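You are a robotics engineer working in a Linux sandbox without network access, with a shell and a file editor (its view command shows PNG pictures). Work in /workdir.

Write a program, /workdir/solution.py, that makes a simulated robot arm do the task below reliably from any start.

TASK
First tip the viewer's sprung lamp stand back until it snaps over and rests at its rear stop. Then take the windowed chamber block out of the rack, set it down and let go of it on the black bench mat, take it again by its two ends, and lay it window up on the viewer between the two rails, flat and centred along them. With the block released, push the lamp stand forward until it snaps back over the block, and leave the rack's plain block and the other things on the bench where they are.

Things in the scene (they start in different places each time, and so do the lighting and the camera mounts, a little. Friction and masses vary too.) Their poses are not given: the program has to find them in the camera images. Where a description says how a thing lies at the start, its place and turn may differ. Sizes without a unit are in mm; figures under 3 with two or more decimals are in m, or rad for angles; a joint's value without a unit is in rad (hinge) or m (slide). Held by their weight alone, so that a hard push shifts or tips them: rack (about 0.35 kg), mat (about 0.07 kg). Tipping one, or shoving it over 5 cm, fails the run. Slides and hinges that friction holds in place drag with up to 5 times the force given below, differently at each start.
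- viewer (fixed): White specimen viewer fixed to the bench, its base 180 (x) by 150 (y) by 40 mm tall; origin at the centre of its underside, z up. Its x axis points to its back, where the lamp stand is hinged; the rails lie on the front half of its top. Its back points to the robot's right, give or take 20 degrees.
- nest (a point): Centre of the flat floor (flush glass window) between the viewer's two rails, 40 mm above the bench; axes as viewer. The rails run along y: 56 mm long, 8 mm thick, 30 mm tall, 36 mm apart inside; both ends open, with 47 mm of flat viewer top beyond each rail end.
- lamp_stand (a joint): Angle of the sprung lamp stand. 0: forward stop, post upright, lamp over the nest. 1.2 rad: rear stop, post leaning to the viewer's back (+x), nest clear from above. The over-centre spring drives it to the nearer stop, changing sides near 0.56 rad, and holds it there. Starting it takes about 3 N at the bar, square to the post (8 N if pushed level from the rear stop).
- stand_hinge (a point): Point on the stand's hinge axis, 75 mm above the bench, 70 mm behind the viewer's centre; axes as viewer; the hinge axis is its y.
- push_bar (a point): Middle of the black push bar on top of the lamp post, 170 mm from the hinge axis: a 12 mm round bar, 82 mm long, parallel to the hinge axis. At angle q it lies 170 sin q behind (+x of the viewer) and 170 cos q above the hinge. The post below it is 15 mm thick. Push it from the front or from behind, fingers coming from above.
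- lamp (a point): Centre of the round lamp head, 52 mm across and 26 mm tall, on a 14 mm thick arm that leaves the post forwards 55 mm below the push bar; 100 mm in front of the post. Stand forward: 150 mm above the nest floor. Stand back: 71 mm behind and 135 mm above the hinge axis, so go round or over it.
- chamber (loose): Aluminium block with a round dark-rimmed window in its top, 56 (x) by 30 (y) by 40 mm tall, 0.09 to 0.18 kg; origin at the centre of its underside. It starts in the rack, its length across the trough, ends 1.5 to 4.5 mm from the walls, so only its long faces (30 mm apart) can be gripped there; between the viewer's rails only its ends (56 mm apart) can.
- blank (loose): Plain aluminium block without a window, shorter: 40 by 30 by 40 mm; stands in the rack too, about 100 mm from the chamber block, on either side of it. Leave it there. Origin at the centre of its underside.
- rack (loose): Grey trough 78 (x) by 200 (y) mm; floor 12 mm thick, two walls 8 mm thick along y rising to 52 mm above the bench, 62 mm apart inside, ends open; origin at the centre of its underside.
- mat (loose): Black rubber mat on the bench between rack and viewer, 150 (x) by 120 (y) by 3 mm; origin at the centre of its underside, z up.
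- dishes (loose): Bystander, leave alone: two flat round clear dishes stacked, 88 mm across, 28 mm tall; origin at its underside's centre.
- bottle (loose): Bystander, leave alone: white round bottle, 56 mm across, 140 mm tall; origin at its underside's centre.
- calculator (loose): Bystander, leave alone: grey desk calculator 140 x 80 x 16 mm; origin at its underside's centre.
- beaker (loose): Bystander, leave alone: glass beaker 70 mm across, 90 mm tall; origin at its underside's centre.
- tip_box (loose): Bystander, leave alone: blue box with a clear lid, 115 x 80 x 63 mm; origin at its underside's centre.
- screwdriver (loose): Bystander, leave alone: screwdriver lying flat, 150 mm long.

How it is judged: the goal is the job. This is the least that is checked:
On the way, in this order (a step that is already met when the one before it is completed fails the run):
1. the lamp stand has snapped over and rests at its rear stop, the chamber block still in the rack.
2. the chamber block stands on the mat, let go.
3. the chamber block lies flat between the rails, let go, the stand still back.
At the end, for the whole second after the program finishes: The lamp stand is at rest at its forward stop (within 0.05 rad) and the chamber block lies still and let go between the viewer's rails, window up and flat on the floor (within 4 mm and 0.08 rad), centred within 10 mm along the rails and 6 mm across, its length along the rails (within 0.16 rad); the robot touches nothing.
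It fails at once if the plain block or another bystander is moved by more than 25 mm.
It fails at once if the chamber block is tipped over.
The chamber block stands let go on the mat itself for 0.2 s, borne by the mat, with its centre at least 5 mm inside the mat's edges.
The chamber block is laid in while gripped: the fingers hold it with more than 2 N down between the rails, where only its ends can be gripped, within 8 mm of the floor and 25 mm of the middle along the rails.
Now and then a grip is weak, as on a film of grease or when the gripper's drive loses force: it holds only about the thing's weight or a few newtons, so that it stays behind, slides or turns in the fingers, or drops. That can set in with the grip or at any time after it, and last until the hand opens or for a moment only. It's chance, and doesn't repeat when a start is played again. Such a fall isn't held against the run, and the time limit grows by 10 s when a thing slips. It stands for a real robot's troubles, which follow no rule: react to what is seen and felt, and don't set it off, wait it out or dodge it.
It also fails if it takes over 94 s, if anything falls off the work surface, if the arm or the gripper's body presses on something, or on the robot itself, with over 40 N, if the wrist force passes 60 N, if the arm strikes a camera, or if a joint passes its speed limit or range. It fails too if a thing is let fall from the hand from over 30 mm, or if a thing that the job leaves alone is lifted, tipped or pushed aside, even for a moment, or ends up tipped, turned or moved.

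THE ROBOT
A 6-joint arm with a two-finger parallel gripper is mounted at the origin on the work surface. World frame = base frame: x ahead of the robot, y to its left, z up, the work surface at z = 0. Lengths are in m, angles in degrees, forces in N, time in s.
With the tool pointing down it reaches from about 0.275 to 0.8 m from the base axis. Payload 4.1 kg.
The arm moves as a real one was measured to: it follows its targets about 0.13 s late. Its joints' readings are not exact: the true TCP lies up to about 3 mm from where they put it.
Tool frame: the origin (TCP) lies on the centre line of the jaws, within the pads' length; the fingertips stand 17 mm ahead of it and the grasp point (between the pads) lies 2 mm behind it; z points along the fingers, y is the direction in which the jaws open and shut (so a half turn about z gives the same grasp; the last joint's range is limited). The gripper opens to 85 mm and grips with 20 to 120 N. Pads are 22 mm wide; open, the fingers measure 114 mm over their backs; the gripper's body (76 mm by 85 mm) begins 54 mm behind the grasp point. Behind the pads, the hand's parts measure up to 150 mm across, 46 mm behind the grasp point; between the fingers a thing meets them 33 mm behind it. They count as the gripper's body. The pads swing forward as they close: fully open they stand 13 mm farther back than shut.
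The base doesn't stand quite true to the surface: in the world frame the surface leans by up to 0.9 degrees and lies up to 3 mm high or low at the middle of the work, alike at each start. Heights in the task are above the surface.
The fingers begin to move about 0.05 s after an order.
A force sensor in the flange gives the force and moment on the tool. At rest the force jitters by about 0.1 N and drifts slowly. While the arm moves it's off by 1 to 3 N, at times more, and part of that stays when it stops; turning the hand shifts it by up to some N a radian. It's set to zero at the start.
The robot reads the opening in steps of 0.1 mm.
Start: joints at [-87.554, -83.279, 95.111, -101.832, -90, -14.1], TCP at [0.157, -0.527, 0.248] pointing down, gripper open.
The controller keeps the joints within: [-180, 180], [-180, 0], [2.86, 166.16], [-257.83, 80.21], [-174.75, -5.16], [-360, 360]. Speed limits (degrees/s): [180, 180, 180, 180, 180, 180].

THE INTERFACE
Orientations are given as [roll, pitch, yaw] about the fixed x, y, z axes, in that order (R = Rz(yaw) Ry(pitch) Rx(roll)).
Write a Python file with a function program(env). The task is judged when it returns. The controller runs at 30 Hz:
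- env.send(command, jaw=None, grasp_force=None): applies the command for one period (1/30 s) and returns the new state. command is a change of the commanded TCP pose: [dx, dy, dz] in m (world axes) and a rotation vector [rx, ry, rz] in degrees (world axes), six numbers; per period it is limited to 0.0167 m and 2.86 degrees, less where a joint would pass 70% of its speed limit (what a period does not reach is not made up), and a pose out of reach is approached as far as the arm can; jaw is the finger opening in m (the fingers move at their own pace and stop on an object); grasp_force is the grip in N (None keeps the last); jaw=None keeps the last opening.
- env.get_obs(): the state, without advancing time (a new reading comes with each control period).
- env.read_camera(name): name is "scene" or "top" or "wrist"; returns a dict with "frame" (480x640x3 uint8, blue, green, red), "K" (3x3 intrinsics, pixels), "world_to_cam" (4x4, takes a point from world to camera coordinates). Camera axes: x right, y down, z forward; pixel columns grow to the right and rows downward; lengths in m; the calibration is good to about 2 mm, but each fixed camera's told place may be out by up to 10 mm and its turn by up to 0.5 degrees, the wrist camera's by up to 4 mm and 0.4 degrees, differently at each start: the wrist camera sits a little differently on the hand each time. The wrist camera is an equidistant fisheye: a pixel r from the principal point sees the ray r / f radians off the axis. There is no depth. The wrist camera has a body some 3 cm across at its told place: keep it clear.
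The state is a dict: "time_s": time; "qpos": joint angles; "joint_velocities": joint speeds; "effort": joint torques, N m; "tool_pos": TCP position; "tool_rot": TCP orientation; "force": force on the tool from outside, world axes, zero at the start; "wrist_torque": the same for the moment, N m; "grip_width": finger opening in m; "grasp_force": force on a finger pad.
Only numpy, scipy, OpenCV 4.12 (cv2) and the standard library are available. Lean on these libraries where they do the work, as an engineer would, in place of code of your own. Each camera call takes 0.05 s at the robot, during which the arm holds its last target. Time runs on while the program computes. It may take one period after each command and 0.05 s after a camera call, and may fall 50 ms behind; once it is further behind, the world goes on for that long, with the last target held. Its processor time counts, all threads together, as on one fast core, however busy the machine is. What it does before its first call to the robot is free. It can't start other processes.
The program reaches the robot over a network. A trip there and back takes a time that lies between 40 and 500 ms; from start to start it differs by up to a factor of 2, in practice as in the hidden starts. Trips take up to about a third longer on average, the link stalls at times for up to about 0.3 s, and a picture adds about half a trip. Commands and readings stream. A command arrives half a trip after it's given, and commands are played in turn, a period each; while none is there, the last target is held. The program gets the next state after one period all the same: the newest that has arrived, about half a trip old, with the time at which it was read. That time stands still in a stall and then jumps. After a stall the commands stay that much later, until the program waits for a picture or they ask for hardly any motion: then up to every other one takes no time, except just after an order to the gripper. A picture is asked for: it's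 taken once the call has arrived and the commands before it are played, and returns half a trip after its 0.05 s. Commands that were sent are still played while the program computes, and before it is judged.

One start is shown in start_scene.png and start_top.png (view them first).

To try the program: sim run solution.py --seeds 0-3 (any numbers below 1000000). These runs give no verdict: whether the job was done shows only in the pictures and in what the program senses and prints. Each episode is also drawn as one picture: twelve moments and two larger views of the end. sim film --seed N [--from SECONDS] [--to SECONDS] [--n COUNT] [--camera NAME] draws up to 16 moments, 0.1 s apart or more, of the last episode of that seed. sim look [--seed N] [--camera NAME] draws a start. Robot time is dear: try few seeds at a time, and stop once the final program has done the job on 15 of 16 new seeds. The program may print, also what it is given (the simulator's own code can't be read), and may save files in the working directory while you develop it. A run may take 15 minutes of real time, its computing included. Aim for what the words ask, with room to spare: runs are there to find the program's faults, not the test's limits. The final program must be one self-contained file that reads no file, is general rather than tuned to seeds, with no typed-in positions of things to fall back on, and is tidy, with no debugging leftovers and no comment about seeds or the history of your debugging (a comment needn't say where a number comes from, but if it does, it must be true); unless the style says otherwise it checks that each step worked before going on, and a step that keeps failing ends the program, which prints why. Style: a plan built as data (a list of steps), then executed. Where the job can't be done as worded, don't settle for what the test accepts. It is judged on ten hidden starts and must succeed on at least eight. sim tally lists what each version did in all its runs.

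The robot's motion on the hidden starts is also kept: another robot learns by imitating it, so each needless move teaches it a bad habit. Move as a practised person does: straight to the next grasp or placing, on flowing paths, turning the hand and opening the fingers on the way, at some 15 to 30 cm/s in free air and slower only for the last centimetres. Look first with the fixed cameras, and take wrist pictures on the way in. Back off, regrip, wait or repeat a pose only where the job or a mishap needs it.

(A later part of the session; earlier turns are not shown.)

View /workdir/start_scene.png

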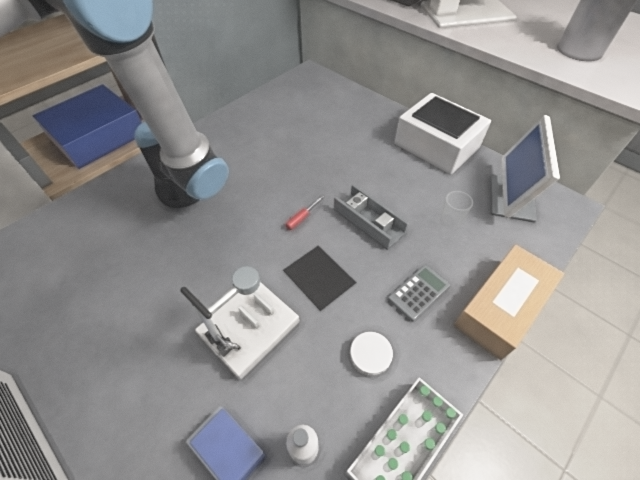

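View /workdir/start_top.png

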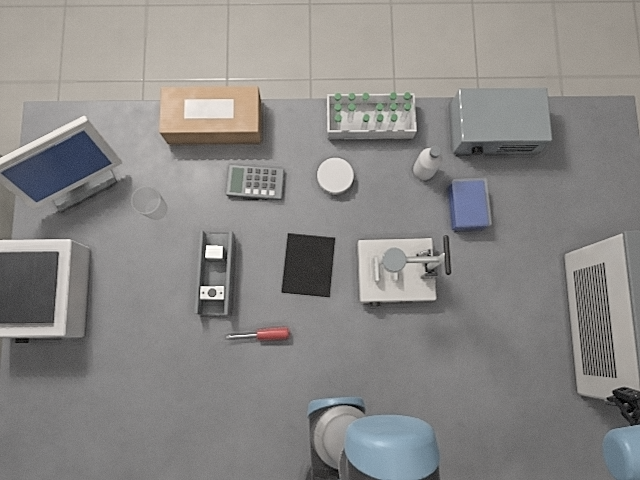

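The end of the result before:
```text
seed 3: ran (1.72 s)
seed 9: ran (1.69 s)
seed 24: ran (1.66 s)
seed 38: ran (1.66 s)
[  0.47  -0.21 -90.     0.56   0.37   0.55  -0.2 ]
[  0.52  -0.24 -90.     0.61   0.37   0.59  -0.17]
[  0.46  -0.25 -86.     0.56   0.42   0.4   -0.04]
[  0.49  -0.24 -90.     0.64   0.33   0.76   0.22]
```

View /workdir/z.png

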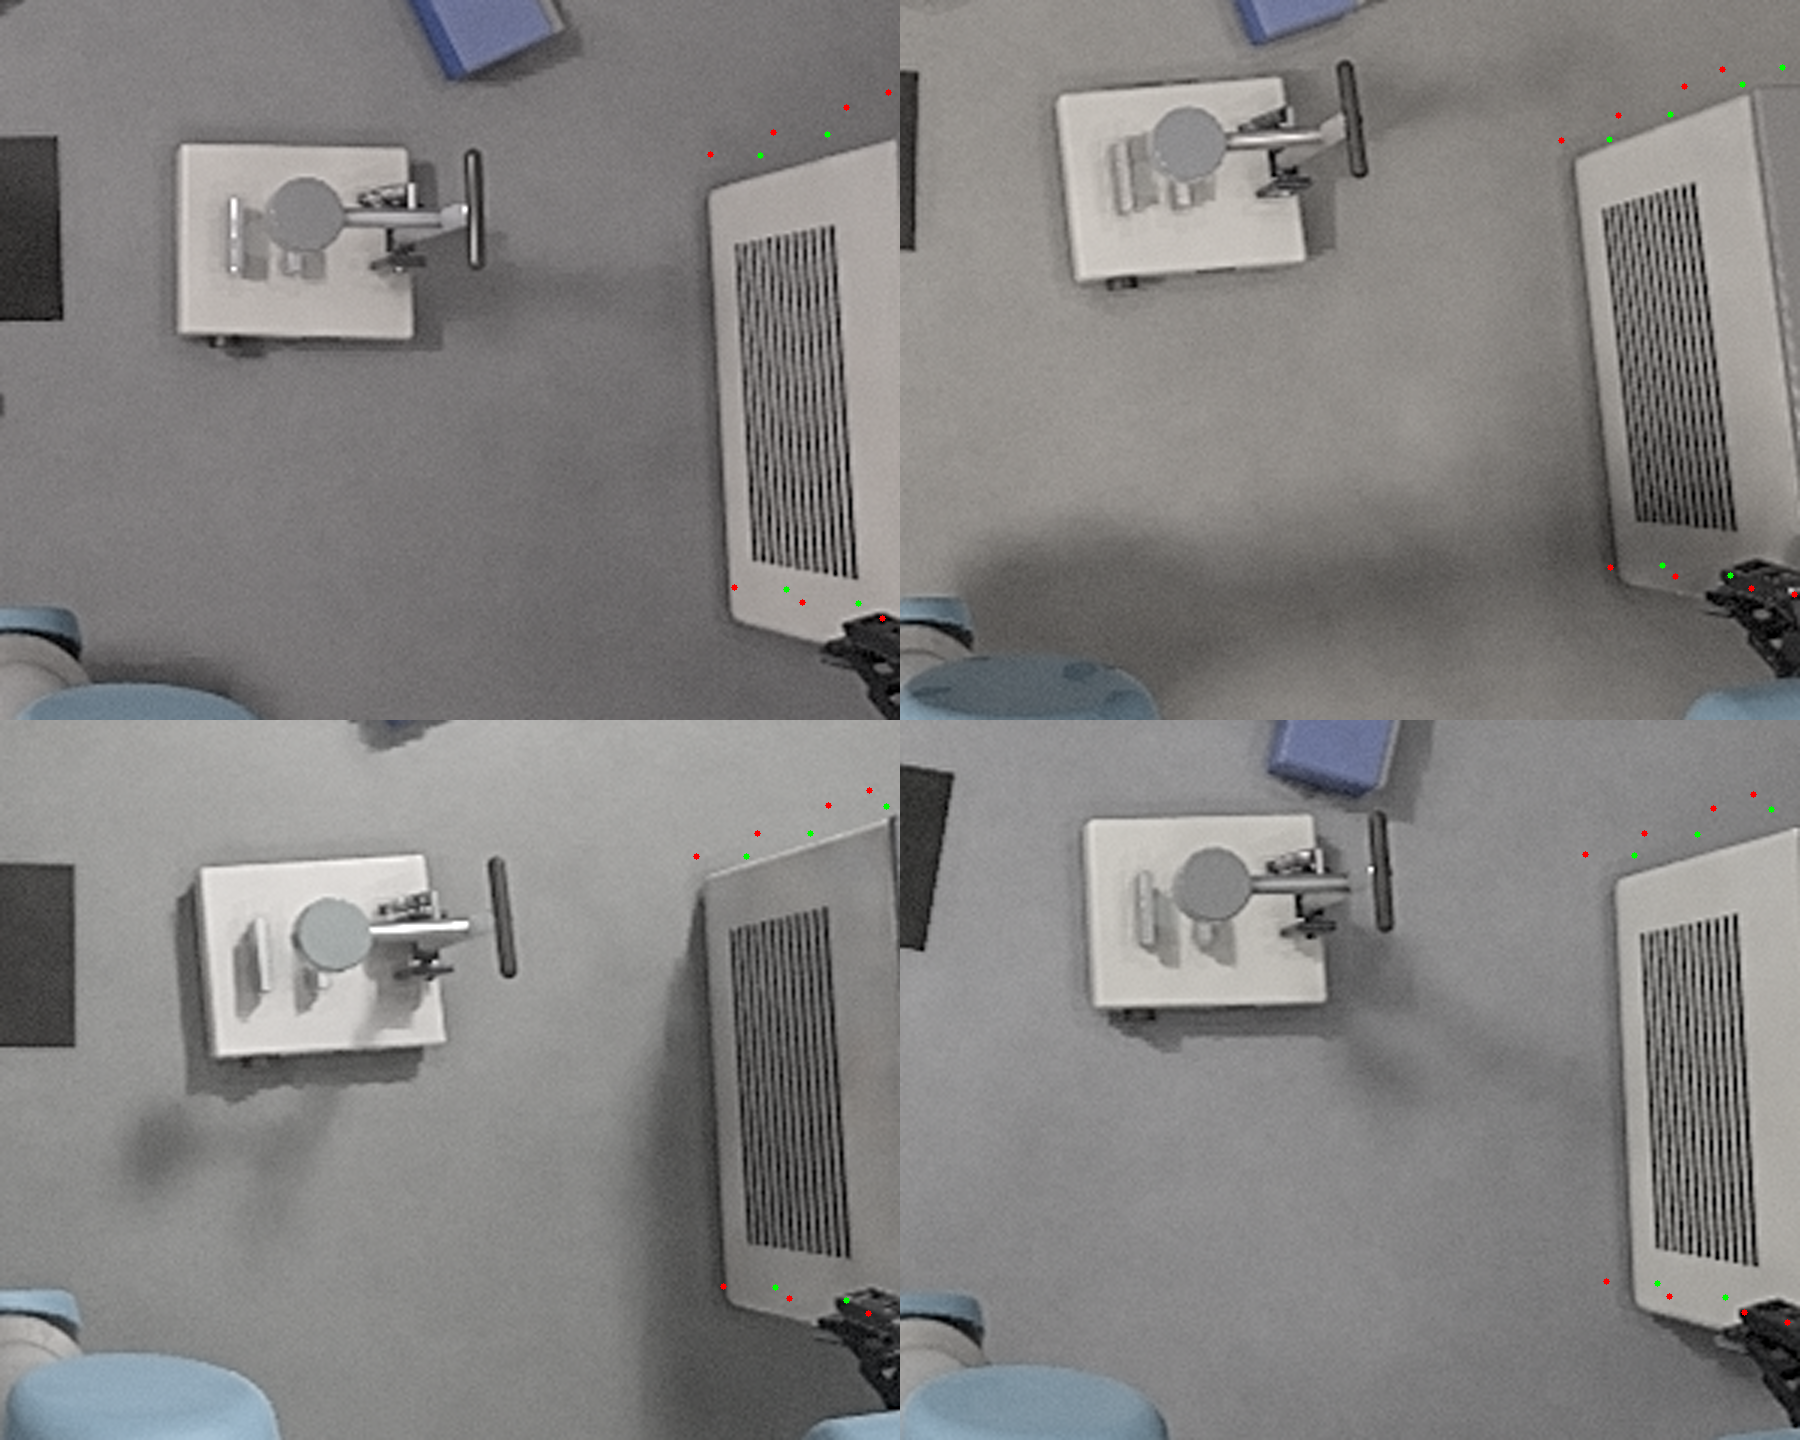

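```bash
cd /workdir; cat > solution.py <<'E'
"""Load the chamber block into the specimen viewer.

The top camera finds the things; the wrist camera, calibrated on the fingers, measures each one
again on the way in. The job is the list PLAN at the end of the file.

Units are m, rad, N and s. A hand pose is [x, y, z, yaw, lean]: fingers down, turned by yaw about
the vertical and leaning about the jaw axis. Poses of things are 4x4 frames.
"""
from collections import Counter, namedtuple
from itertools import product

import cv2
import numpy as np
from scipy.ndimage import map_coordinates
from scipy.optimize import approx_fprime
from scipy.spatial.transform import Rotation

cv2.setNumThreads(1)

MM = 1e-3
PERIOD = 1 / 30
UP = np.array([0, 0, 1.0, 0, 0])

# Things
BLOCK = np.array([56, 30, 40]) * MM
MAT = np.array([150, 120, 3]) * MM
RACK_FLOOR, RACK_TOP = 12 * MM, 52 * MM
NEST = np.array([-30, 0, 40]) * MM
RAIL_HEIGHT = 30 * MM
HINGE = np.array([70, 0, 75]) * MM
POST_LENGTH, BAR_RADIUS = 170 * MM, 6 * MM
FORWARD_STOP, REAR_STOP = 0.0, 1.2

# Hand
JAW_OPEN = 85 * MM
PAD_HALF_WIDTH = 11 * MM
GRIP_FORCE = 40.0
GRIP_DEPTH = 30 * MM        # fingertips below the block's top
OVER_STAND = 0.285          # TCP height at which the fingers clear lamp and bar

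# Motion
FAST, NEAR, PUSH, ENTER, TOUCH = 0.28, 0.12, 0.12, 0.06, 0.01
TURN_RATE = 1.3
BUMP_FORCE, TOUCH_FORCE = 20.0, 3.0
TRIES = 4


class StepFailed(Exception):
    """A step did not work; the message says why."""


# ---------------------------------------------------------------- geometry

def frame(xyz=(0, 0, 0), yaw=0.0, pitch=0.0, roll=0.0):
    T = np.eye(4)
    T[:3, :3] = Rotation.from_euler("xyz", [roll, pitch, yaw]).as_matrix()
    T[:3, 3] = xyz
    return T


def apply(T, points):
    return np.asarray(points) @ T[:3, :3].T + T[:3, 3]


def yaw_of(T):
    return np.arctan2(-T[0, 1], T[1, 1])


def nearest(angle, to, period=2 * np.pi):
    """The angle that equals `angle` modulo `period` and lies nearest to `to`."""
    return angle + period * np.round((to - angle) / period)


def hand_frame(pose):
    return frame(pose[:3], pose[3], pose[4], np.pi)


def hand_pose(T, yaw_near):
    return np.r_[T[:3, 3], nearest(yaw_of(T), yaw_near), np.arctan2(-T[2, 0], -T[2, 2])]


def corners(low, high):
    return np.array(list(product(*zip(low, high))))


def tip_reach(jaw):
    """How far the fingertips stand ahead of the TCP; they swing forward as the jaws close."""
    return 17 * MM - 13 * MM * (jaw / JAW_OPEN) ** 2.5


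def bar_centre(angle):
    """Middle of the push bar in the viewer's frame."""
    return HINGE + POST_LENGTH * np.array([np.sin(angle), 0, np.cos(angle)])


# ---------------------------------------------------------------- what things look like

def line(a, b, bright, step):
    """Edge samples [point, direction, bright] from a to b, given in mm.

    bright is 1 if the left side is the brighter one, -1 if it is the darker one, 0 if unknown.
    """
    a, b = np.array(a, float), np.array(b, float)
    length = np.linalg.norm(b - a)
    n = round(length / step)
    points = a + (np.arange(n)[:, None] + 0.5) / n * (b - a)
    return np.c_[points * MM, np.tile((b - a) / length, (n, 1)), np.full(n, bright)]


def outline(length, width, z, bright, step):
    c = np.array([[1, -1, 1], [1, 1, 1], [-1, 1, 1], [-1, -1, 1]]) * [length / 2, width / 2, z]
    return np.vstack([line(c[i - 1], c[i], bright, step) for i in range(4)])


def circle(x, radius, z, bright, n):
    a = np.linspace(0, 2 * np.pi, n, endpoint=False)
    points = np.c_[x + radius * np.cos(a), radius * np.sin(a), np.full(n, z)]
    return np.c_[points * MM, -np.sin(a), np.cos(a), np.zeros(n), np.full(n, bright)]


def open_pad_edges(side):
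    """Silhouette of one fully open pad in the tool frame."""
    y = side * 42.7
    return np.vstack([line((-6, y, 4), (6, y, 4), side, 1),
                      line((-10.3, y, -15), (-9.7, y, 0), side, 1.5),
                      line((9.5, y, 4), (9.5, y + side * 4, 4), 0, 0.5)])


PAD_EDGES = np.vstack([open_pad_edges(1), open_pad_edges(-1)])
BLOCK_EDGES = np.vstack([outline(56, 30, 39.7, 0, 3), circle(0, 11, 40, -1, 36),
                         circle(21.5, 2.9, 40, -1, 12), circle(-21.5, 2.9, 40, -1, 12)])
MAT_EDGES = outline(150, 120, 3, -1, 5)
VIEWER_EDGES = outline(180, 150, 38, 1, 4)


def in_box(x, y, length, width):
    return (abs(x) < length * MM / 2) & (abs(y) < width * MM / 2)


def in_disc(x, y, diameter):
    return np.hypot(x, y) < diameter * MM / 2


# A pattern's layers are (height, function of x and y giving brightness and where it counts).
Pattern = namedtuple("Pattern", "radius layers")
MAT_PATTERN = Pattern(0.12, [
    (0.003, lambda x, y: (-1.0 * in_box(x, y, 150, 120), in_box(x, y, 180, 150)))])
BLOCK_PATTERN = Pattern(0.04, [
    (0.040, lambda x, y: (1.0 * in_box(x, y, 56, 30) - in_disc(x, y, 23), in_box(x, y, 62, 44)))])
VIEWER_PATTERN = Pattern(0.14, [
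    (0.040, lambda x, y: (1.0 * in_box(x, y, 180, 150),
                          in_box(x, y, 205, 175) & ~in_box(x, y, 150, 120))),
    (0.200, lambda x, y: (-1.0 * in_disc(x + 0.03, y, 52), in_disc(x + 0.03, y, 72))),
    (0.245, lambda x, y: (-1.0 * in_box(x - 0.07, y, 12, 82), in_box(x - 0.07, y, 32, 100)))])


# ---------------------------------------------------------------- vision

class View:
    """One picture with its camera model."""

    def __init__(self, picture, to_camera, fisheye):
        self.K, self.to_camera, self.fisheye = picture["K"], to_camera, fisheye
        grey = cv2.cvtColor(picture["frame"], cv2.COLOR_BGR2GRAY).astype(np.float32)
        self.grey = cv2.GaussianBlur(grey, (0, 0), 0.7)
        self.hidden = np.zeros(grey.shape, np.uint8)

    def project(self, points):
        c = apply(self.to_camera, points)
        r = np.hypot(c[..., 0], c[..., 1]) + 1e-9
        scale = np.arctan2(r, c[..., 2]) / r if self.fisheye else 1 / c[..., 2]
        return c[..., :2] * scale[..., None] * self.K[0, 0] + self.K[:2, 2]

    def sample(self, pixels):
        return cv2.remap(self.grey, pixels.astype(np.float32), None, cv2.INTER_LINEAR,
                         borderMode=cv2.BORDER_REPLICATE)

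    def hide(self, points):
        """Ignore the part of the picture that the convex body with these corners covers."""
        cv2.fillConvexPoly(self.hidden, cv2.convexHull(self.project(points).astype(np.int32)), 1)

    def sees(self, pixels):
        return map_coordinates(self.hidden, pixels.T[::-1], order=0, cval=1) == 0

    def match(self, pattern, centre, half_range, yaws, cell):
        """Best place and yaw of an upright thing around `centre`, and its correlation score."""
        def correlate(image, kernel):
            return cv2.matchTemplate(image, kernel.astype(np.float32), cv2.TM_CCORR)

        n = int(pattern.radius / cell)
        xs, ys = (c + cell * np.arange(-n - int(h / cell), n + int(h / cell) + 1)
                  for c, h in zip(centre, half_range))
        X, Y = np.meshgrid(xs, ys)
        u, v = np.meshgrid(*[cell * np.arange(-n, n + 1)] * 2)
        scores = np.zeros((len(yaws), len(ys) - 2 * n, len(xs) - 2 * n))
        for height, layer in pattern.layers:
            plane = np.dstack([X, Y, np.full_like(X, centre[2] + height)])
            image = np.log(self.sample(self.project(plane)) + 20)
            image -= image.mean()
            for score, yaw in zip(scores, yaws):
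                shade, mask = layer(u * np.cos(yaw) + v * np.sin(yaw),
                                    v * np.cos(yaw) - u * np.sin(yaw))
                shade = cv2.GaussianBlur(shade, (0, 0), 0.7)
                shade = (shade - shade[mask].mean()) * mask
                energy = correlate(image ** 2, mask) - correlate(image, mask) ** 2 / mask.sum()
                norm = np.linalg.norm(shade) * np.sqrt(np.maximum(energy, 0) + 1e-3 * mask.sum())
                score += correlate(image, shade) / norm / len(pattern.layers)
        k, i, j = np.unravel_index(scores.argmax(), scores.shape)
        return frame((xs[j + n], ys[i + n], centre[2]), yaws[k]), scores[k, i, j]

    def find_edges(self, edges, pose, reach):
        """For each model edge: the picture's edge within `reach` pixels, its normal and slope."""
        pixels = self.project(apply(pose, edges[:, :3]))
        along = self.project(apply(pose, edges[:, :3] + 1e-4 * edges[:, 3:6])) - pixels
        along /= np.linalg.norm(along, axis=1, keepdims=True)
        normal = np.c_[along[:, 1], -along[:, 0]]
        offsets = np.arange(-reach - 1, reach + 1.1, 0.5)
        across = pixels[:, None] + offsets[:, None] * normal[:, None]
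        profile = np.mean([self.sample(across + k * along[:, None]) for k in (-1.5, 0, 1.5)], 0)
        slope = np.gradient(profile, 0.5, axis=1)
        slope = np.where(edges[:, 6:] == 0, abs(slope), slope * edges[:, 6:])
        k = 2 + np.argmax((slope * np.exp(-0.5 * (offsets / reach) ** 2))[:, 2:-2], axis=1)
        left, peak, right = (slope[np.arange(len(k)), k + d] for d in (-1, 0, 1))
        subpixel = (left - right) / np.minimum(2 * (left - 2 * peak + right), -1e-6)
        shift = offsets[k] + 0.5 * np.clip(subpixel, -1, 1)
        return pixels + shift[:, None] * normal, normal, peak

    def fit(self, edges, guess, spread, reach):
        """Refine a pose on the picture's edges; also gives the share of visible edges that agree.

        spread is how far the guess may be out along and about each of its own axes.
        """
        def pose(p):
            T = frame(p[:3] * spread[:3])
            T[:3, :3] = Rotation.from_rotvec(p[3:] * spread[3:]).as_matrix()
            return guess @ T

        def miss(p):
            return np.sum((self.project(apply(pose(p), edges[:, :3])) - found) * normal, axis=1)

        p = np.zeros(6)
        for pixels in np.round(np.geomspace(reach, 2, 5)):
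            found, normal, slope = self.find_edges(edges, pose(p), pixels)
            visible = self.sees(found)
            usable = visible & (slope > 1.5)
            J = approx_fprime(p, miss, 1e-4)
            offset = miss(p) - J @ p
            for scale in np.geomspace(pixels, max(0.6, pixels / 6), 6):
                weight = usable * (np.minimum(slope / 6, 1) / (1 + ((offset + J @ p) / scale) ** 2)) ** 2
                p = np.linalg.solve(J.T @ (weight[:, None] * J) + np.eye(6), -J.T @ (weight * offset))
        agree = np.sum(usable & (abs(miss(p)) < 1.2))
        return pose(p), agree / max(visible.sum(), len(edges) / 4)

    def bar_contrast(self, viewer, angle):
        """How much darker than both its sides the place is where the bar would be at `angle`."""
        axis = bar_centre(angle) + np.outer(np.linspace(-32, 32, 17) * MM, [0, 1, 0])
        centre, front, back = (
            self.sample(self.project(apply(viewer, axis + [dx * MM, 0, 0]))[None])[0]
            for dx in (0, -11, 11))
        return np.median(1 - centre / np.minimum(front, back).clip(1))


def upright(shift, yaw):
    """Spread of the pose of a thing that stands on the bench."""
    return np.array([shift, shift, 0.005, 0.004, 0.004, yaw])


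# ---------------------------------------------------------------- the arm

Leg = namedtuple("Leg", "pose speed jaw", defaults=[FAST, None])


class Arm:
    """Smooth guarded motion, the gripper and the wrist camera."""

    def __init__(self, env):
        self.env = env
        self.state = env.get_obs()
        roll, pitch, yaw = np.radians(self.state["tool_rot"])
        self.commanded = frame(self.state["tool_pos"], yaw, pitch, roll)
        self.pose = hand_pose(self.commanded, yaw)
        self.jaw = JAW_OPEN
        self.gripped_width = None
        self.told_mount = self.true_mount = None

    def send(self, pose):
        target = hand_frame(pose)
        turn = Rotation.from_matrix(target[:3, :3] @ self.commanded[:3, :3].T)
        command = np.r_[target[:3, 3] - self.commanded[:3, 3], turn.as_rotvec(degrees=True)]
        self.state = self.env.send(command, jaw=self.jaw, grasp_force=GRIP_FORCE)
        self.pose, self.commanded = np.array(pose), target
        if self.gripped_width and self.state["grip_width"] < self.gripped_width - 4 * MM:
            self.gripped_width = None
            raise StepFailed("the block slipped out of the fingers")

    def wait(self, seconds, until=lambda: False):
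        for _ in range(round(seconds / PERIOD)):
            self.send(self.pose)
            if until():
                return True
        return False

    def move(self, *legs, until=lambda: False):
        """Go through the legs in one flowing motion; True if `until` ended it."""
        poses = np.array([self.pose] + [leg.pose for leg in legs])
        steps = np.diff(poses, axis=0)
        durations = np.maximum(np.linalg.norm(steps[:, :3], axis=1) / [leg.speed for leg in legs],
                               np.linalg.norm(steps[:, 3:], axis=1) / TURN_RATE)
        times = np.r_[0, np.cumsum(durations + 1e-6)]
        blend = np.hanning(13 if times[-1] > 0.15 else 7)[1:-1]
        ticks = PERIOD * np.arange(2 - len(blend), times[-1] / PERIOD + len(blend))
        path = np.transpose([np.convolve(np.interp(ticks, times, axis), blend / blend.sum(), "valid")
                             for axis in poses.T])
        resting_force = self.state["force"]
        for tick, pose in zip(ticks[len(blend) // 2:], path):
            jaw = legs[np.searchsorted(times[1:-1], tick)].jaw
            self.jaw = self.jaw if jaw is None else jaw
            self.send(pose)
            if until():
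                return True
            if np.linalg.norm(self.state["force"] - resting_force) > BUMP_FORCE:
                self.back_off()
                raise StepFailed("the hand met something on its way")
        return False

    def back_off(self):
        """Take the load off: return to a little before where the hand was last felt to be."""
        relief = self.state["force"] / np.linalg.norm(self.state["force"]) * 6 * MM
        for pose in np.linspace(self.pose, np.r_[self.state["tool_pos"] + relief, self.pose[3:]], 7)[1:]:
            self.send(pose)

    def touch_down(self, pose):
        """Lower the block onto its support, which is expected at `pose`."""
        def touching():
            free.append(self.state["force"][2])
            return len(free) > 4 and free[-1] > np.median(free[-12:-3]) + TOUCH_FORCE

        free = []
        self.move(Leg(pose + 2.5 * MM * UP, ENTER))
        for depth in np.arange(1, 30, 3) * MM:
            if self.move(Leg(pose - depth * UP, TOUCH), until=touching) or self.wait(0.2, touching):
                self.send(np.r_[self.pose[:2], self.state["tool_pos"][2], self.pose[3:]])
                return
        raise StepFailed("the block found no support")

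    def grip(self):
        self.jaw = 0.0
        self.wait(1.5, until=lambda: self.state["grasp_force"] > GRIP_FORCE / 2)
        self.wait(0.1)

    def release(self, jaw):
        width, self.gripped_width, self.jaw = self.state["grip_width"], None, jaw
        if not self.wait(1.5, until=lambda: self.state["grip_width"] > min(width + 8 * MM, jaw - MM)):
            raise StepFailed("the fingers did not open")

    def calibrate_camera(self):
        """Find where the wrist camera really sits, from how it sees the open fingers."""
        picture = self.env.read_camera("wrist")
        self.told_mount = picture["world_to_cam"] @ self.commanded
        view = View(picture, self.told_mount, fisheye=True)
        offset, agreement = view.fit(PAD_EDGES, np.eye(4), np.full(6, 0.004), 24)
        if agreement < 0.7:
            raise StepFailed("the wrist camera does not see the fingers where they should be")
        self.true_mount = self.told_mount @ offset

    def look(self):
        """A wrist picture with the hand masked out, and the tool frame when it was taken."""
        picture = self.env.read_camera("wrist")
        self.state = self.env.get_obs()
        tool = np.linalg.inv(picture["world_to_cam"]) @ self.told_mount
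        view = View(picture, self.true_mount @ np.linalg.inv(tool), fisheye=True)
        gap = self.state["grip_width"] / 2
        for side in (1, -1):
            pad = corners((-0.012, gap - MM, -0.03), (0.012, gap + 0.012, tip_reach(2 * gap) + MM))
            links = corners((-0.02, gap, -0.06), (0.02, 0.075, -0.022))
            for part in (pad, links):
                view.hide(apply(tool, part * [1, side, 1]))
        view.hide(apply(tool, corners((-0.04, -0.045, -0.07), (0.02, 0.045, -0.045))))
        return view, tool


# ---------------------------------------------------------------- the job

# width: between the gripped faces; turn: hand yaw relative to the block; opening: on the way in;
# facing: the hand's preferred yaw relative to the viewer.
Grip = namedtuple("Grip", "width turn opening facing")
LONG_FACES = Grip(BLOCK[1], 0.0, 56 * MM, 0.0)
ENDS = Grip(BLOCK[0], np.pi / 2, JAW_OPEN, 0.8 * np.pi)


class Job:
    """The actions and checks that the plan's steps are made of, and what is known so far."""

    def __init__(self, env):
        self.env, self.arm = env, Arm(env)
        self.viewer = self.mat = self.block = None
        self.held = None        # the block in the tool frame, from gripping it until letting go
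        self.released = False   # the open fingers still stand around the block

    def viewer_pose(self, point, turn=0.0, lean=0.0):
        """Hand pose with the TCP at a point of the viewer's frame."""
        return np.r_[apply(self.viewer, point), yaw_of(self.viewer) + turn, lean]

    # Seeing

    def survey(self):
        picture = self.env.read_camera("top")
        view = View(picture, picture["world_to_cam"], fisheye=False)

        def find(name, pattern, least_score, centre, half_range, degrees, cell):
            pose, score = view.match(pattern, centre, half_range, np.radians(degrees), cell)
            if score < least_score:
                raise StepFailed(f"the top camera does not show the {name}")
            return pose

        # The mat lies within the arm's reach, the viewer to its right and the rack to its left.
        self.mat = find("mat", MAT_PATTERN, 0.65, (0.54, 0, 0), (0.26, 0.45), range(-90, 90, 6), 5 * MM)
        mat = self.mat[:3, 3]
        self.viewer = find("viewer", VIEWER_PATTERN, 0.35, mat - (0, 0.26, 0), (0.16, 0.14),
                           range(-114, -64, 4), 4 * MM)
        self.block = find("chamber block", BLOCK_PATTERN, 0.55, mat + (0, 0.25, RACK_FLOOR),
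                          (0.2, 0.17), range(0, 180, 6), 2.5 * MM)
        self.arm.calibrate_camera()

    def measure_viewer(self, view, shift, reach):
        pose, agreement = view.fit(VIEWER_EDGES, self.viewer, upright(shift, 5 * shift), reach)
        if agreement < 0.5:
            raise StepFailed("the wrist camera does not show the viewer")
        self.viewer = pose

    def measure_block(self, view, half_range):
        """Measure the standing block, which is within `half_range` of where it is thought to be."""
        yaws = yaw_of(self.block) + np.radians(range(-12, 13, 4))
        guess, _ = view.match(BLOCK_PATTERN, self.block[:3, 3], [half_range] * 2, yaws, 1.25 * MM)
        pose, agreement = view.fit(BLOCK_EDGES, guess, upright(0.005, 0.05), 8)
        if agreement < 0.55:
            self.block = None
            raise StepFailed("the block does not stand window up where it was expected")
        self.block = pose

    def measure_held_block(self, view, tool):
        """Measure how the block sits in the fingers, where it may have slid or turned."""
        best = 0.0
        for slide, turn in product(np.arange(0, 25, 6) * MM, (0, 0.25, -0.25, 0.5, -0.5)):
            guess = tool @ frame((0, 0, slide), pitch=turn)
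            top = self.held @ frame((0, 0, BLOCK[2]))
            pivot = frame(top[:3, 3])
            edges = BLOCK_EDGES.copy()
            edges[:, :3] = apply(np.linalg.inv(pivot) @ self.held, edges[:, :3])
            edges[:, 3:6] = edges[:, 3:6] @ self.held[:3, :3].T
            spread = np.array([0.004, 0.001, 0.004, 0.004, 0.01 + abs(turn), 0.004])
            pose, agreement = view.fit(edges, guess @ pivot, spread, 12)
            if agreement > best:
                best, held = agreement, np.linalg.inv(tool) @ pose @ np.linalg.inv(pivot) @ self.held
            if best > 0.75:
                break
        if best < 0.5:
            raise StepFailed("the block cannot be seen in the fingers")
        self.held = held
        view.hide(apply(tool @ held, corners(BLOCK * (-0.55, -0.58, -0.05), BLOCK * (0.55, 0.58, 1))))

    def search_block(self):
        """Look from above for a block that has left the fingers."""
        self.arm.move(Leg(np.r_[self.arm.pose[:2], 0.17, self.arm.pose[3], 0], jaw=JAW_OPEN))
        view, _ = self.arm.look()
        candidates = []
        for floor in (MAT[2], RACK_FLOOR, NEST[2]):
            guess, _ = view.match(BLOCK_PATTERN, (*self.arm.pose[:2], floor), (0.14, 0.14),
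                                  np.radians(range(0, 180, 8)), 2.5 * MM)
            candidates.append(view.fit(BLOCK_EDGES, guess, upright(0.005, 0.1), 8))
        pose, agreement = max(candidates, key=lambda candidate: candidate[1])
        if agreement < 0.55:
            raise StepFailed("the block is not to be seen standing window up")
        self.block = pose

    # Lamp stand

    def push_pose(self, angle, side, lean=0.0, gap=0.0, depth=14 * MM):
        """Shut fingers against the bar at `angle`, in front of it (side -1) or behind it (1).

        They stand beside the post, their tips `depth` past the bar. The camera is on the bar's side.
        """
        along = np.array([-np.sin(lean), 0, -np.cos(lean)])
        across = np.array([np.cos(lean), 0, -np.sin(lean)])
        point = (bar_centre(angle) + (0, -18 * MM, 0) + (depth - tip_reach(0)) * along
                 + side * (BAR_RADIUS + PAD_HALF_WIDTH + gap) * across)
        return self.viewer_pose(point, np.pi if side > 0 else 0.0, -side * lean)

    def tip_stand_back(self):
        self.arm.move(Leg(self.viewer_pose((0.01, -0.01, OVER_STAND + 0.015)), jaw=0.0))
        view, _ = self.arm.look()
        surveyed = self.viewer[:3, 3].copy()
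        self.measure_viewer(view, 0.02, 24)
        for thing in (self.mat, self.block):    # they share the top camera's error
            thing[:2, 3] += self.viewer[:2, 3] - surveyed[:2]
        # Past the dead centre the fingers draw out along the post, ahead of the swinging lamp.
        self.arm.move(
            Leg(self.push_pose(0, -1, gap=12 * MM), NEAR),
            *[Leg(self.push_pose(q, -1, lean=0.55 * q), PUSH) for q in np.linspace(0, 0.7, 8)],
            Leg(self.push_pose(0.78, -1, lean=0.4, depth=-20 * MM)),
            Leg(self.viewer_pose((0.14, -0.01, OVER_STAND))))

    def push_stand_forward(self):
        # The fingers follow the bar's arc from just beyond the stop, so that they lift it as well.
        arc = [self.push_pose(q, 1, depth=16 * MM) for q in np.linspace(REAR_STOP + 0.1, 0.36, 11)]
        start = self.push_pose(REAR_STOP + 0.1, 1, gap=3 * MM, depth=16 * MM)
        way = []
        if self.released:
            way = [Leg(self.arm.pose + 0.05 * UP, NEAR * 1.5),
                   Leg(self.viewer_pose((0.07, -0.01, OVER_STAND - 0.015), np.pi), jaw=0.0)]
        self.released = False
        self.arm.move(*way,
                      Leg(self.viewer_pose((0.18, -0.018, OVER_STAND - 0.005), np.pi), jaw=0.0),
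                      Leg(start + 0.075 * UP), Leg(start, NEAR))
        self.arm.move(*[Leg(pose, PUSH) for pose in arc],
                      Leg(self.viewer_pose((0.125, -0.018, OVER_STAND), np.pi)))

    def check_stand(self, stop):
        angles = np.arange(-0.1, 1.35, 0.02)
        for _ in range(3):
            view, _ = self.arm.look()
            contrast = np.array([view.bar_contrast(self.viewer, q) for q in angles])
            if contrast[abs(angles - stop) < 0.03].max() > max(0.2, 0.6 * contrast.max()):
                return
        raise StepFailed("the push bar is not at its stop")

    # Block

    def grasp_pose(self, grip):
        yaw = nearest(yaw_of(self.block) + grip.turn, yaw_of(self.viewer) + grip.facing, np.pi)
        height = BLOCK[2] - GRIP_DEPTH + tip_reach(grip.width)
        return np.r_[apply(self.block, (0, 0, height)), yaw, 0]

    def take_block(self, grip):
        if self.arm.gripped_width:
            raise StepFailed("the block is still in the fingers")
        if self.block is None:
            self.released = False
            self.search_block()
        grasp = self.grasp_pose(grip)
        if self.released:   # the open jaws are wider than the block's diagonal: turn around it
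            self.arm.move(Leg(grasp, NEAR, JAW_OPEN))
        else:
            self.arm.move(Leg(grasp + 0.06 * UP, jaw=grip.opening))
            self.measure_block(self.arm.look()[0], 0.025)
            grasp = self.grasp_pose(grip)
            self.arm.move(Leg(grasp + 0.035 * UP, NEAR), Leg(grasp, NEAR))
        self.released = False
        self.arm.grip()

    def check_grip(self, grip):
        width = self.arm.state["grip_width"]
        block, self.block = self.block, None
        if abs(width - grip.width) > 3 * MM:
            self.arm.release(min(width + 20 * MM, JAW_OPEN))
            raise StepFailed(f"the fingers closed to {width / MM:.0f} mm")
        self.arm.gripped_width = width
        self.held = np.linalg.inv(self.arm.commanded) @ block
        self.held[1, 3] = 0.0   # the jaws centre it

    def holding_pose(self, place, yaw_near):
        """Hand pose that puts the held block at the frame `place`, either end first."""
        poses = [hand_pose(place @ frame(yaw=half_turn) @ np.linalg.inv(self.held), yaw_near)
                 for half_turn in (0, np.pi)]
        return min(poses, key=lambda pose: abs(pose[3] - yaw_near))

    def carry(self, hover, straight_up, top):
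        """Lift straight, then swing over to `hover` with the hand at height `top` on the way."""
        start = self.arm.pose
        vias = [start + share * (hover - start) for share in (0.25, 0.6)]
        self.arm.move(Leg(start + straight_up * UP, NEAR * 1.5),
                      *[Leg(np.r_[via[:2], max(top, start[2] + straight_up), via[3:]]) for via in vias],
                      Leg(hover))
        view, tool = self.arm.look()
        self.measure_held_block(view, tool)
        return view

    def let_go(self, place, pose, jaw):
        self.arm.touch_down(pose)
        self.arm.release(jaw)
        self.block, self.held, self.released = place, None, True

    def set_on_mat(self):
        # The hand makes half of its remaining turn now and the other half on the way to the viewer.
        yaw = (self.arm.pose[3] + yaw_of(self.viewer) + np.pi / 2) / 2

        def place():
            return frame(apply(self.mat, (0, 0, MAT[2])), yaw)

        pose = self.holding_pose(place(), yaw)
        view = self.carry(pose + 0.03 * UP, 0.058, pose[2] + RACK_TOP + 0.025)
        mat, agreement = view.fit(MAT_EDGES, self.mat, upright(0.01, 0.06), 24)
        if agreement > 0.5:
            self.mat = mat
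        self.let_go(place(), self.holding_pose(place(), yaw), JAW_OPEN)

    def check_on_mat(self):
        self.measure_block(self.arm.look()[0], 0.01)
        offset = apply(np.linalg.inv(self.mat), self.block[:3, 3])
        if np.any(abs(offset - (0, 0, MAT[2])) > (0.05, 0.035, 0.006)):
            raise StepFailed("the block does not stand on the mat")

    def lay_in_nest(self):
        yaw = yaw_of(self.viewer) + np.pi

        def place():
            return self.viewer @ frame(NEST, np.pi / 2)

        hover = self.holding_pose(place(), yaw) + (RAIL_HEIGHT + 0.025) * UP
        self.measure_viewer(self.carry(hover, 0.045, hover[2]), 0.003, 10)
        pose = self.holding_pose(place(), yaw)
        self.arm.move(Leg(pose + (RAIL_HEIGHT + 0.008) * UP, NEAR))
        self.let_go(place(), pose, 76 * MM)

    def check_in_nest(self):
        self.measure_block(self.arm.look()[0], 0.01)
        relative = np.linalg.inv(self.viewer) @ self.block
        skew = nearest(yaw_of(relative) - np.pi / 2, 0, np.pi)
        if np.any(abs(relative[:3, 3] - NEST) > (0.005, 0.006, 0.004)) or abs(skew) > 0.12:
            raise StepFailed("the block does not lie flat and centred between the rails")


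# ---------------------------------------------------------------- the plan

# action and check are (method of Job, arguments...); a failed step goes `back` that many steps.
Step = namedtuple("Step", "name action check back", defaults=[None, 0])
PLAN = [
    Step("find the things", (Job.survey,)),
    Step("tip the stand back", (Job.tip_stand_back,), (Job.check_stand, REAR_STOP)),
    Step("take the block by its long faces", (Job.take_block, LONG_FACES), (Job.check_grip, LONG_FACES)),
    Step("set the block on the mat", (Job.set_on_mat,), (Job.check_on_mat,), back=1),
    Step("take the block by its ends", (Job.take_block, ENDS), (Job.check_grip, ENDS)),
    Step("lay the block between the rails", (Job.lay_in_nest,), (Job.check_in_nest,), back=1),
    Step("push the stand forward", (Job.push_stand_forward,), (Job.check_stand, FORWARD_STOP)),
]


def program(env):
    job, failures, index = Job(env), Counter(), 0
    while index < len(PLAN):
        step = PLAN[index]
        try:
            for method, *arguments in filter(None, (step.action, step.check)):
                method(job, *arguments)
            index += 1
        except StepFailed as reason:
            failures[step.name] += 1
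            if failures[step.name] >= TRIES:
                print(f"Giving up on '{step.name}': {reason}.")
                return
            print(f"'{step.name}' failed: {reason}. Trying again.")
            index -= step.back
    print("Done: the block lies in the viewer and the stand is forward.")
E
cat > mkdev.py <<'E'
# builds dev.py = solution.py + logging
open('dev.py','w').write(open('solution.py').read()+open('devtail.py').read())
E
cat > devtail.py <<'E'

import pickle, time as _t
np.set_printoptions(precision=2,suppress=True,linewidth=200)
_LOG=dict(pics=[],tr=[],fits=[],ev=[])
class _Env:
    def __init__(s,e): s.e=e; s.o=e.get_obs()
    def get_obs(s): s.o=s.e.get_obs(); return s.o
    def send(s,c,**k):
        s.o=s.e.send(c,**k); _LOG['tr'].append((s.o,c,k)); return s.o
    def read_camera(s,n):
        d=s.e.read_camera(n); _LOG['pics'].append((n,d,s.get_obs())); return d
_fit=View.fit
def _f(s,edges,guess,spread,reach):
    P,q=_fit(s,edges,guess,spread,reach)
    _LOG['fits'].append((len(_LOG['pics'])-1,s.project(apply(P,edges[:,:3])),s.hidden.copy(),s.to_camera,edges,guess,P,q))
    return P,q
View.fit=_f
def _s(T): return None if T is None else '%s %s'%(T[:3,3]*1e3,Rotation.from_matrix(T[:3,:3]).as_euler('xyz',degrees=True))
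def _wrap(m):
    def w(job,*a):
        n=len(_LOG['fits'])
        try: return m(job,*a)
        finally:
            _LOG['ev'].append((m.__name__,job.env.o['time_s'],len(_LOG['tr']),job.viewer,job.mat,job.block,job.held,[round(float(f[-1]),2) for f in _LOG['fits'][n:]],job.arm.told_mount,job.arm.true_mount))
    return w
PLAN=[s._replace(action=(_wrap(s.action[0]),*s.action[1:]),check=s.check and (_wrap(s.check[0]),*s.check[1:])) for s in PLAN]
Job.measure_held_block=_wrap(Job.measure_held_block)
_prog=program
def program(env):
    try: _prog(_Env(env))
    finally:
        key='%d'%(_LOG['pics'][0][1]['world_to_cam'][2,3]*1e6%100000)
        print('log',key); pickle.dump(_LOG,open('/workdir/data/run_%s.pkl'%key,'wb'))
E
cat > show.py <<'E'
import sys,pickle,numpy as np,cv2
from scipy.spatial.transform import Rotation
np.set_printoptions(precision=1,suppress=True,linewidth=220)
def s(T): return '-' if T is None else '%s%s'%(T[:3,3]*1e3,Rotation.from_matrix(T[:3,:3]).as_euler('xyz',degrees=True))
L=pickle.load(open('data/run_%s.pkl'%sys.argv[1],'rb'))
last=[None]*4
for e in L['ev']:
    cur=[s(x) for x in e[3:7]]
    print('%-18s %.1f'%e[:2],e[7],*[n+c for n,c,l in zip(('V','M','B','H'),cur,last) if c!=l]); last=cur
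ims=[p[1]['frame'].copy() for p in L['pics']]
for i,uv,h,*_ in L['fits']:
    for c in cv2.findContours(h,cv2.RETR_LIST,cv2.CHAIN_APPROX_SIMPLE)[0]: cv2.polylines(ims[i],[c],True,(255,0,0))
    for p in uv: cv2.circle(ims[i],tuple(np.round(p*8).astype(int)),6,(0,0,255),-1,cv2.LINE_AA,3)
ims=ims[2:]
while len(ims)%3: ims.append(ims[0]*0)
cv2.imwrite('z.png',np.vstack([np.hstack(ims[i:i+3]) for i in range(0,len(ims),3)]))
tr=L['tr']; t=np.array([o['time_s'] for o,_,_ in tr]); W=1800
rows=[]
for vals,lo,hi in (([o['force'] for o,_,_ in tr],-25,25),([[o['grasp_force'],o['grip_width']*1e3] for o,_,_ in tr],0,90),([[o['tool_pos'][2]*1e3,np.linalg.norm(c[:3])*3e4] for o,c,_ in tr],0,330)):
    im=np.full((300,W,3),255,np.uint8); v=np.array(vals)
    for k in range(int(t[-1])+1): x=int(k/t[-1]*W); cv2.line(im,(x,0),(x,300),(220,)*3); cv2.putText(im,str(k),(x,12),0,.4,(0,0,0))
    for y in np.linspace(0,300,11): cv2.line(im,(0,int(y)),(W,int(y)),(220,)*3)
    for k in range(v.shape[1]): cv2.polylines(im,[np.c_[t/t[-1]*W,300-(v[:,k]-lo)/(hi-lo)*300].astype(np.int32)],False,((0,0,255),(0,160,0),(255,0,0))[k],1,cv2.LINE_AA)
    rows.append(im)
cv2.imwrite('m.png',np.vstack(rows))
E
python3 mkdev.py; sim run dev.py --seeds 0 | tee out.txt; python3 show.py $(awk '/log /{print $2}' out.txt)
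```

```text
seed 0: stopped at 8.30 s: the force at the wrist passed 60 N (8.3 s, 0.09 s of it while the program computed)
  peaks (forces smoothed over 0.04 s; joint_speed as a share of its limit): {'wrist_N': 68.55, 'joint_speed': 0.3}
  printed:
    'tip the stand back' failed: the push bar is not at its stop. Trying again.
    log 6533
seed 0 drawn, picture: /workdir/pics/film_9_0.png
1 run
survey             0.4 [1.0] V[ 460. -161.    0.][   0.    0. -106.] M[455.9 100.    0. ][ 0.  0. -6.] B[515.9 352.5  12. ][ 0.  0. 96.] H-
tip_stand_back     5.3 [0.9] V[ 455.8 -155.9   -5.1][   0.     0.1 -106.2]
check_stand        5.7 []
tip_stand_back     8.2 [0.93] V[ 455.9 -156.    -4.9][   0.     0.1 -106.2]
```

View /workdir/pics/film_9_0.png

View /workdir/z.png

View /workdir/m.png

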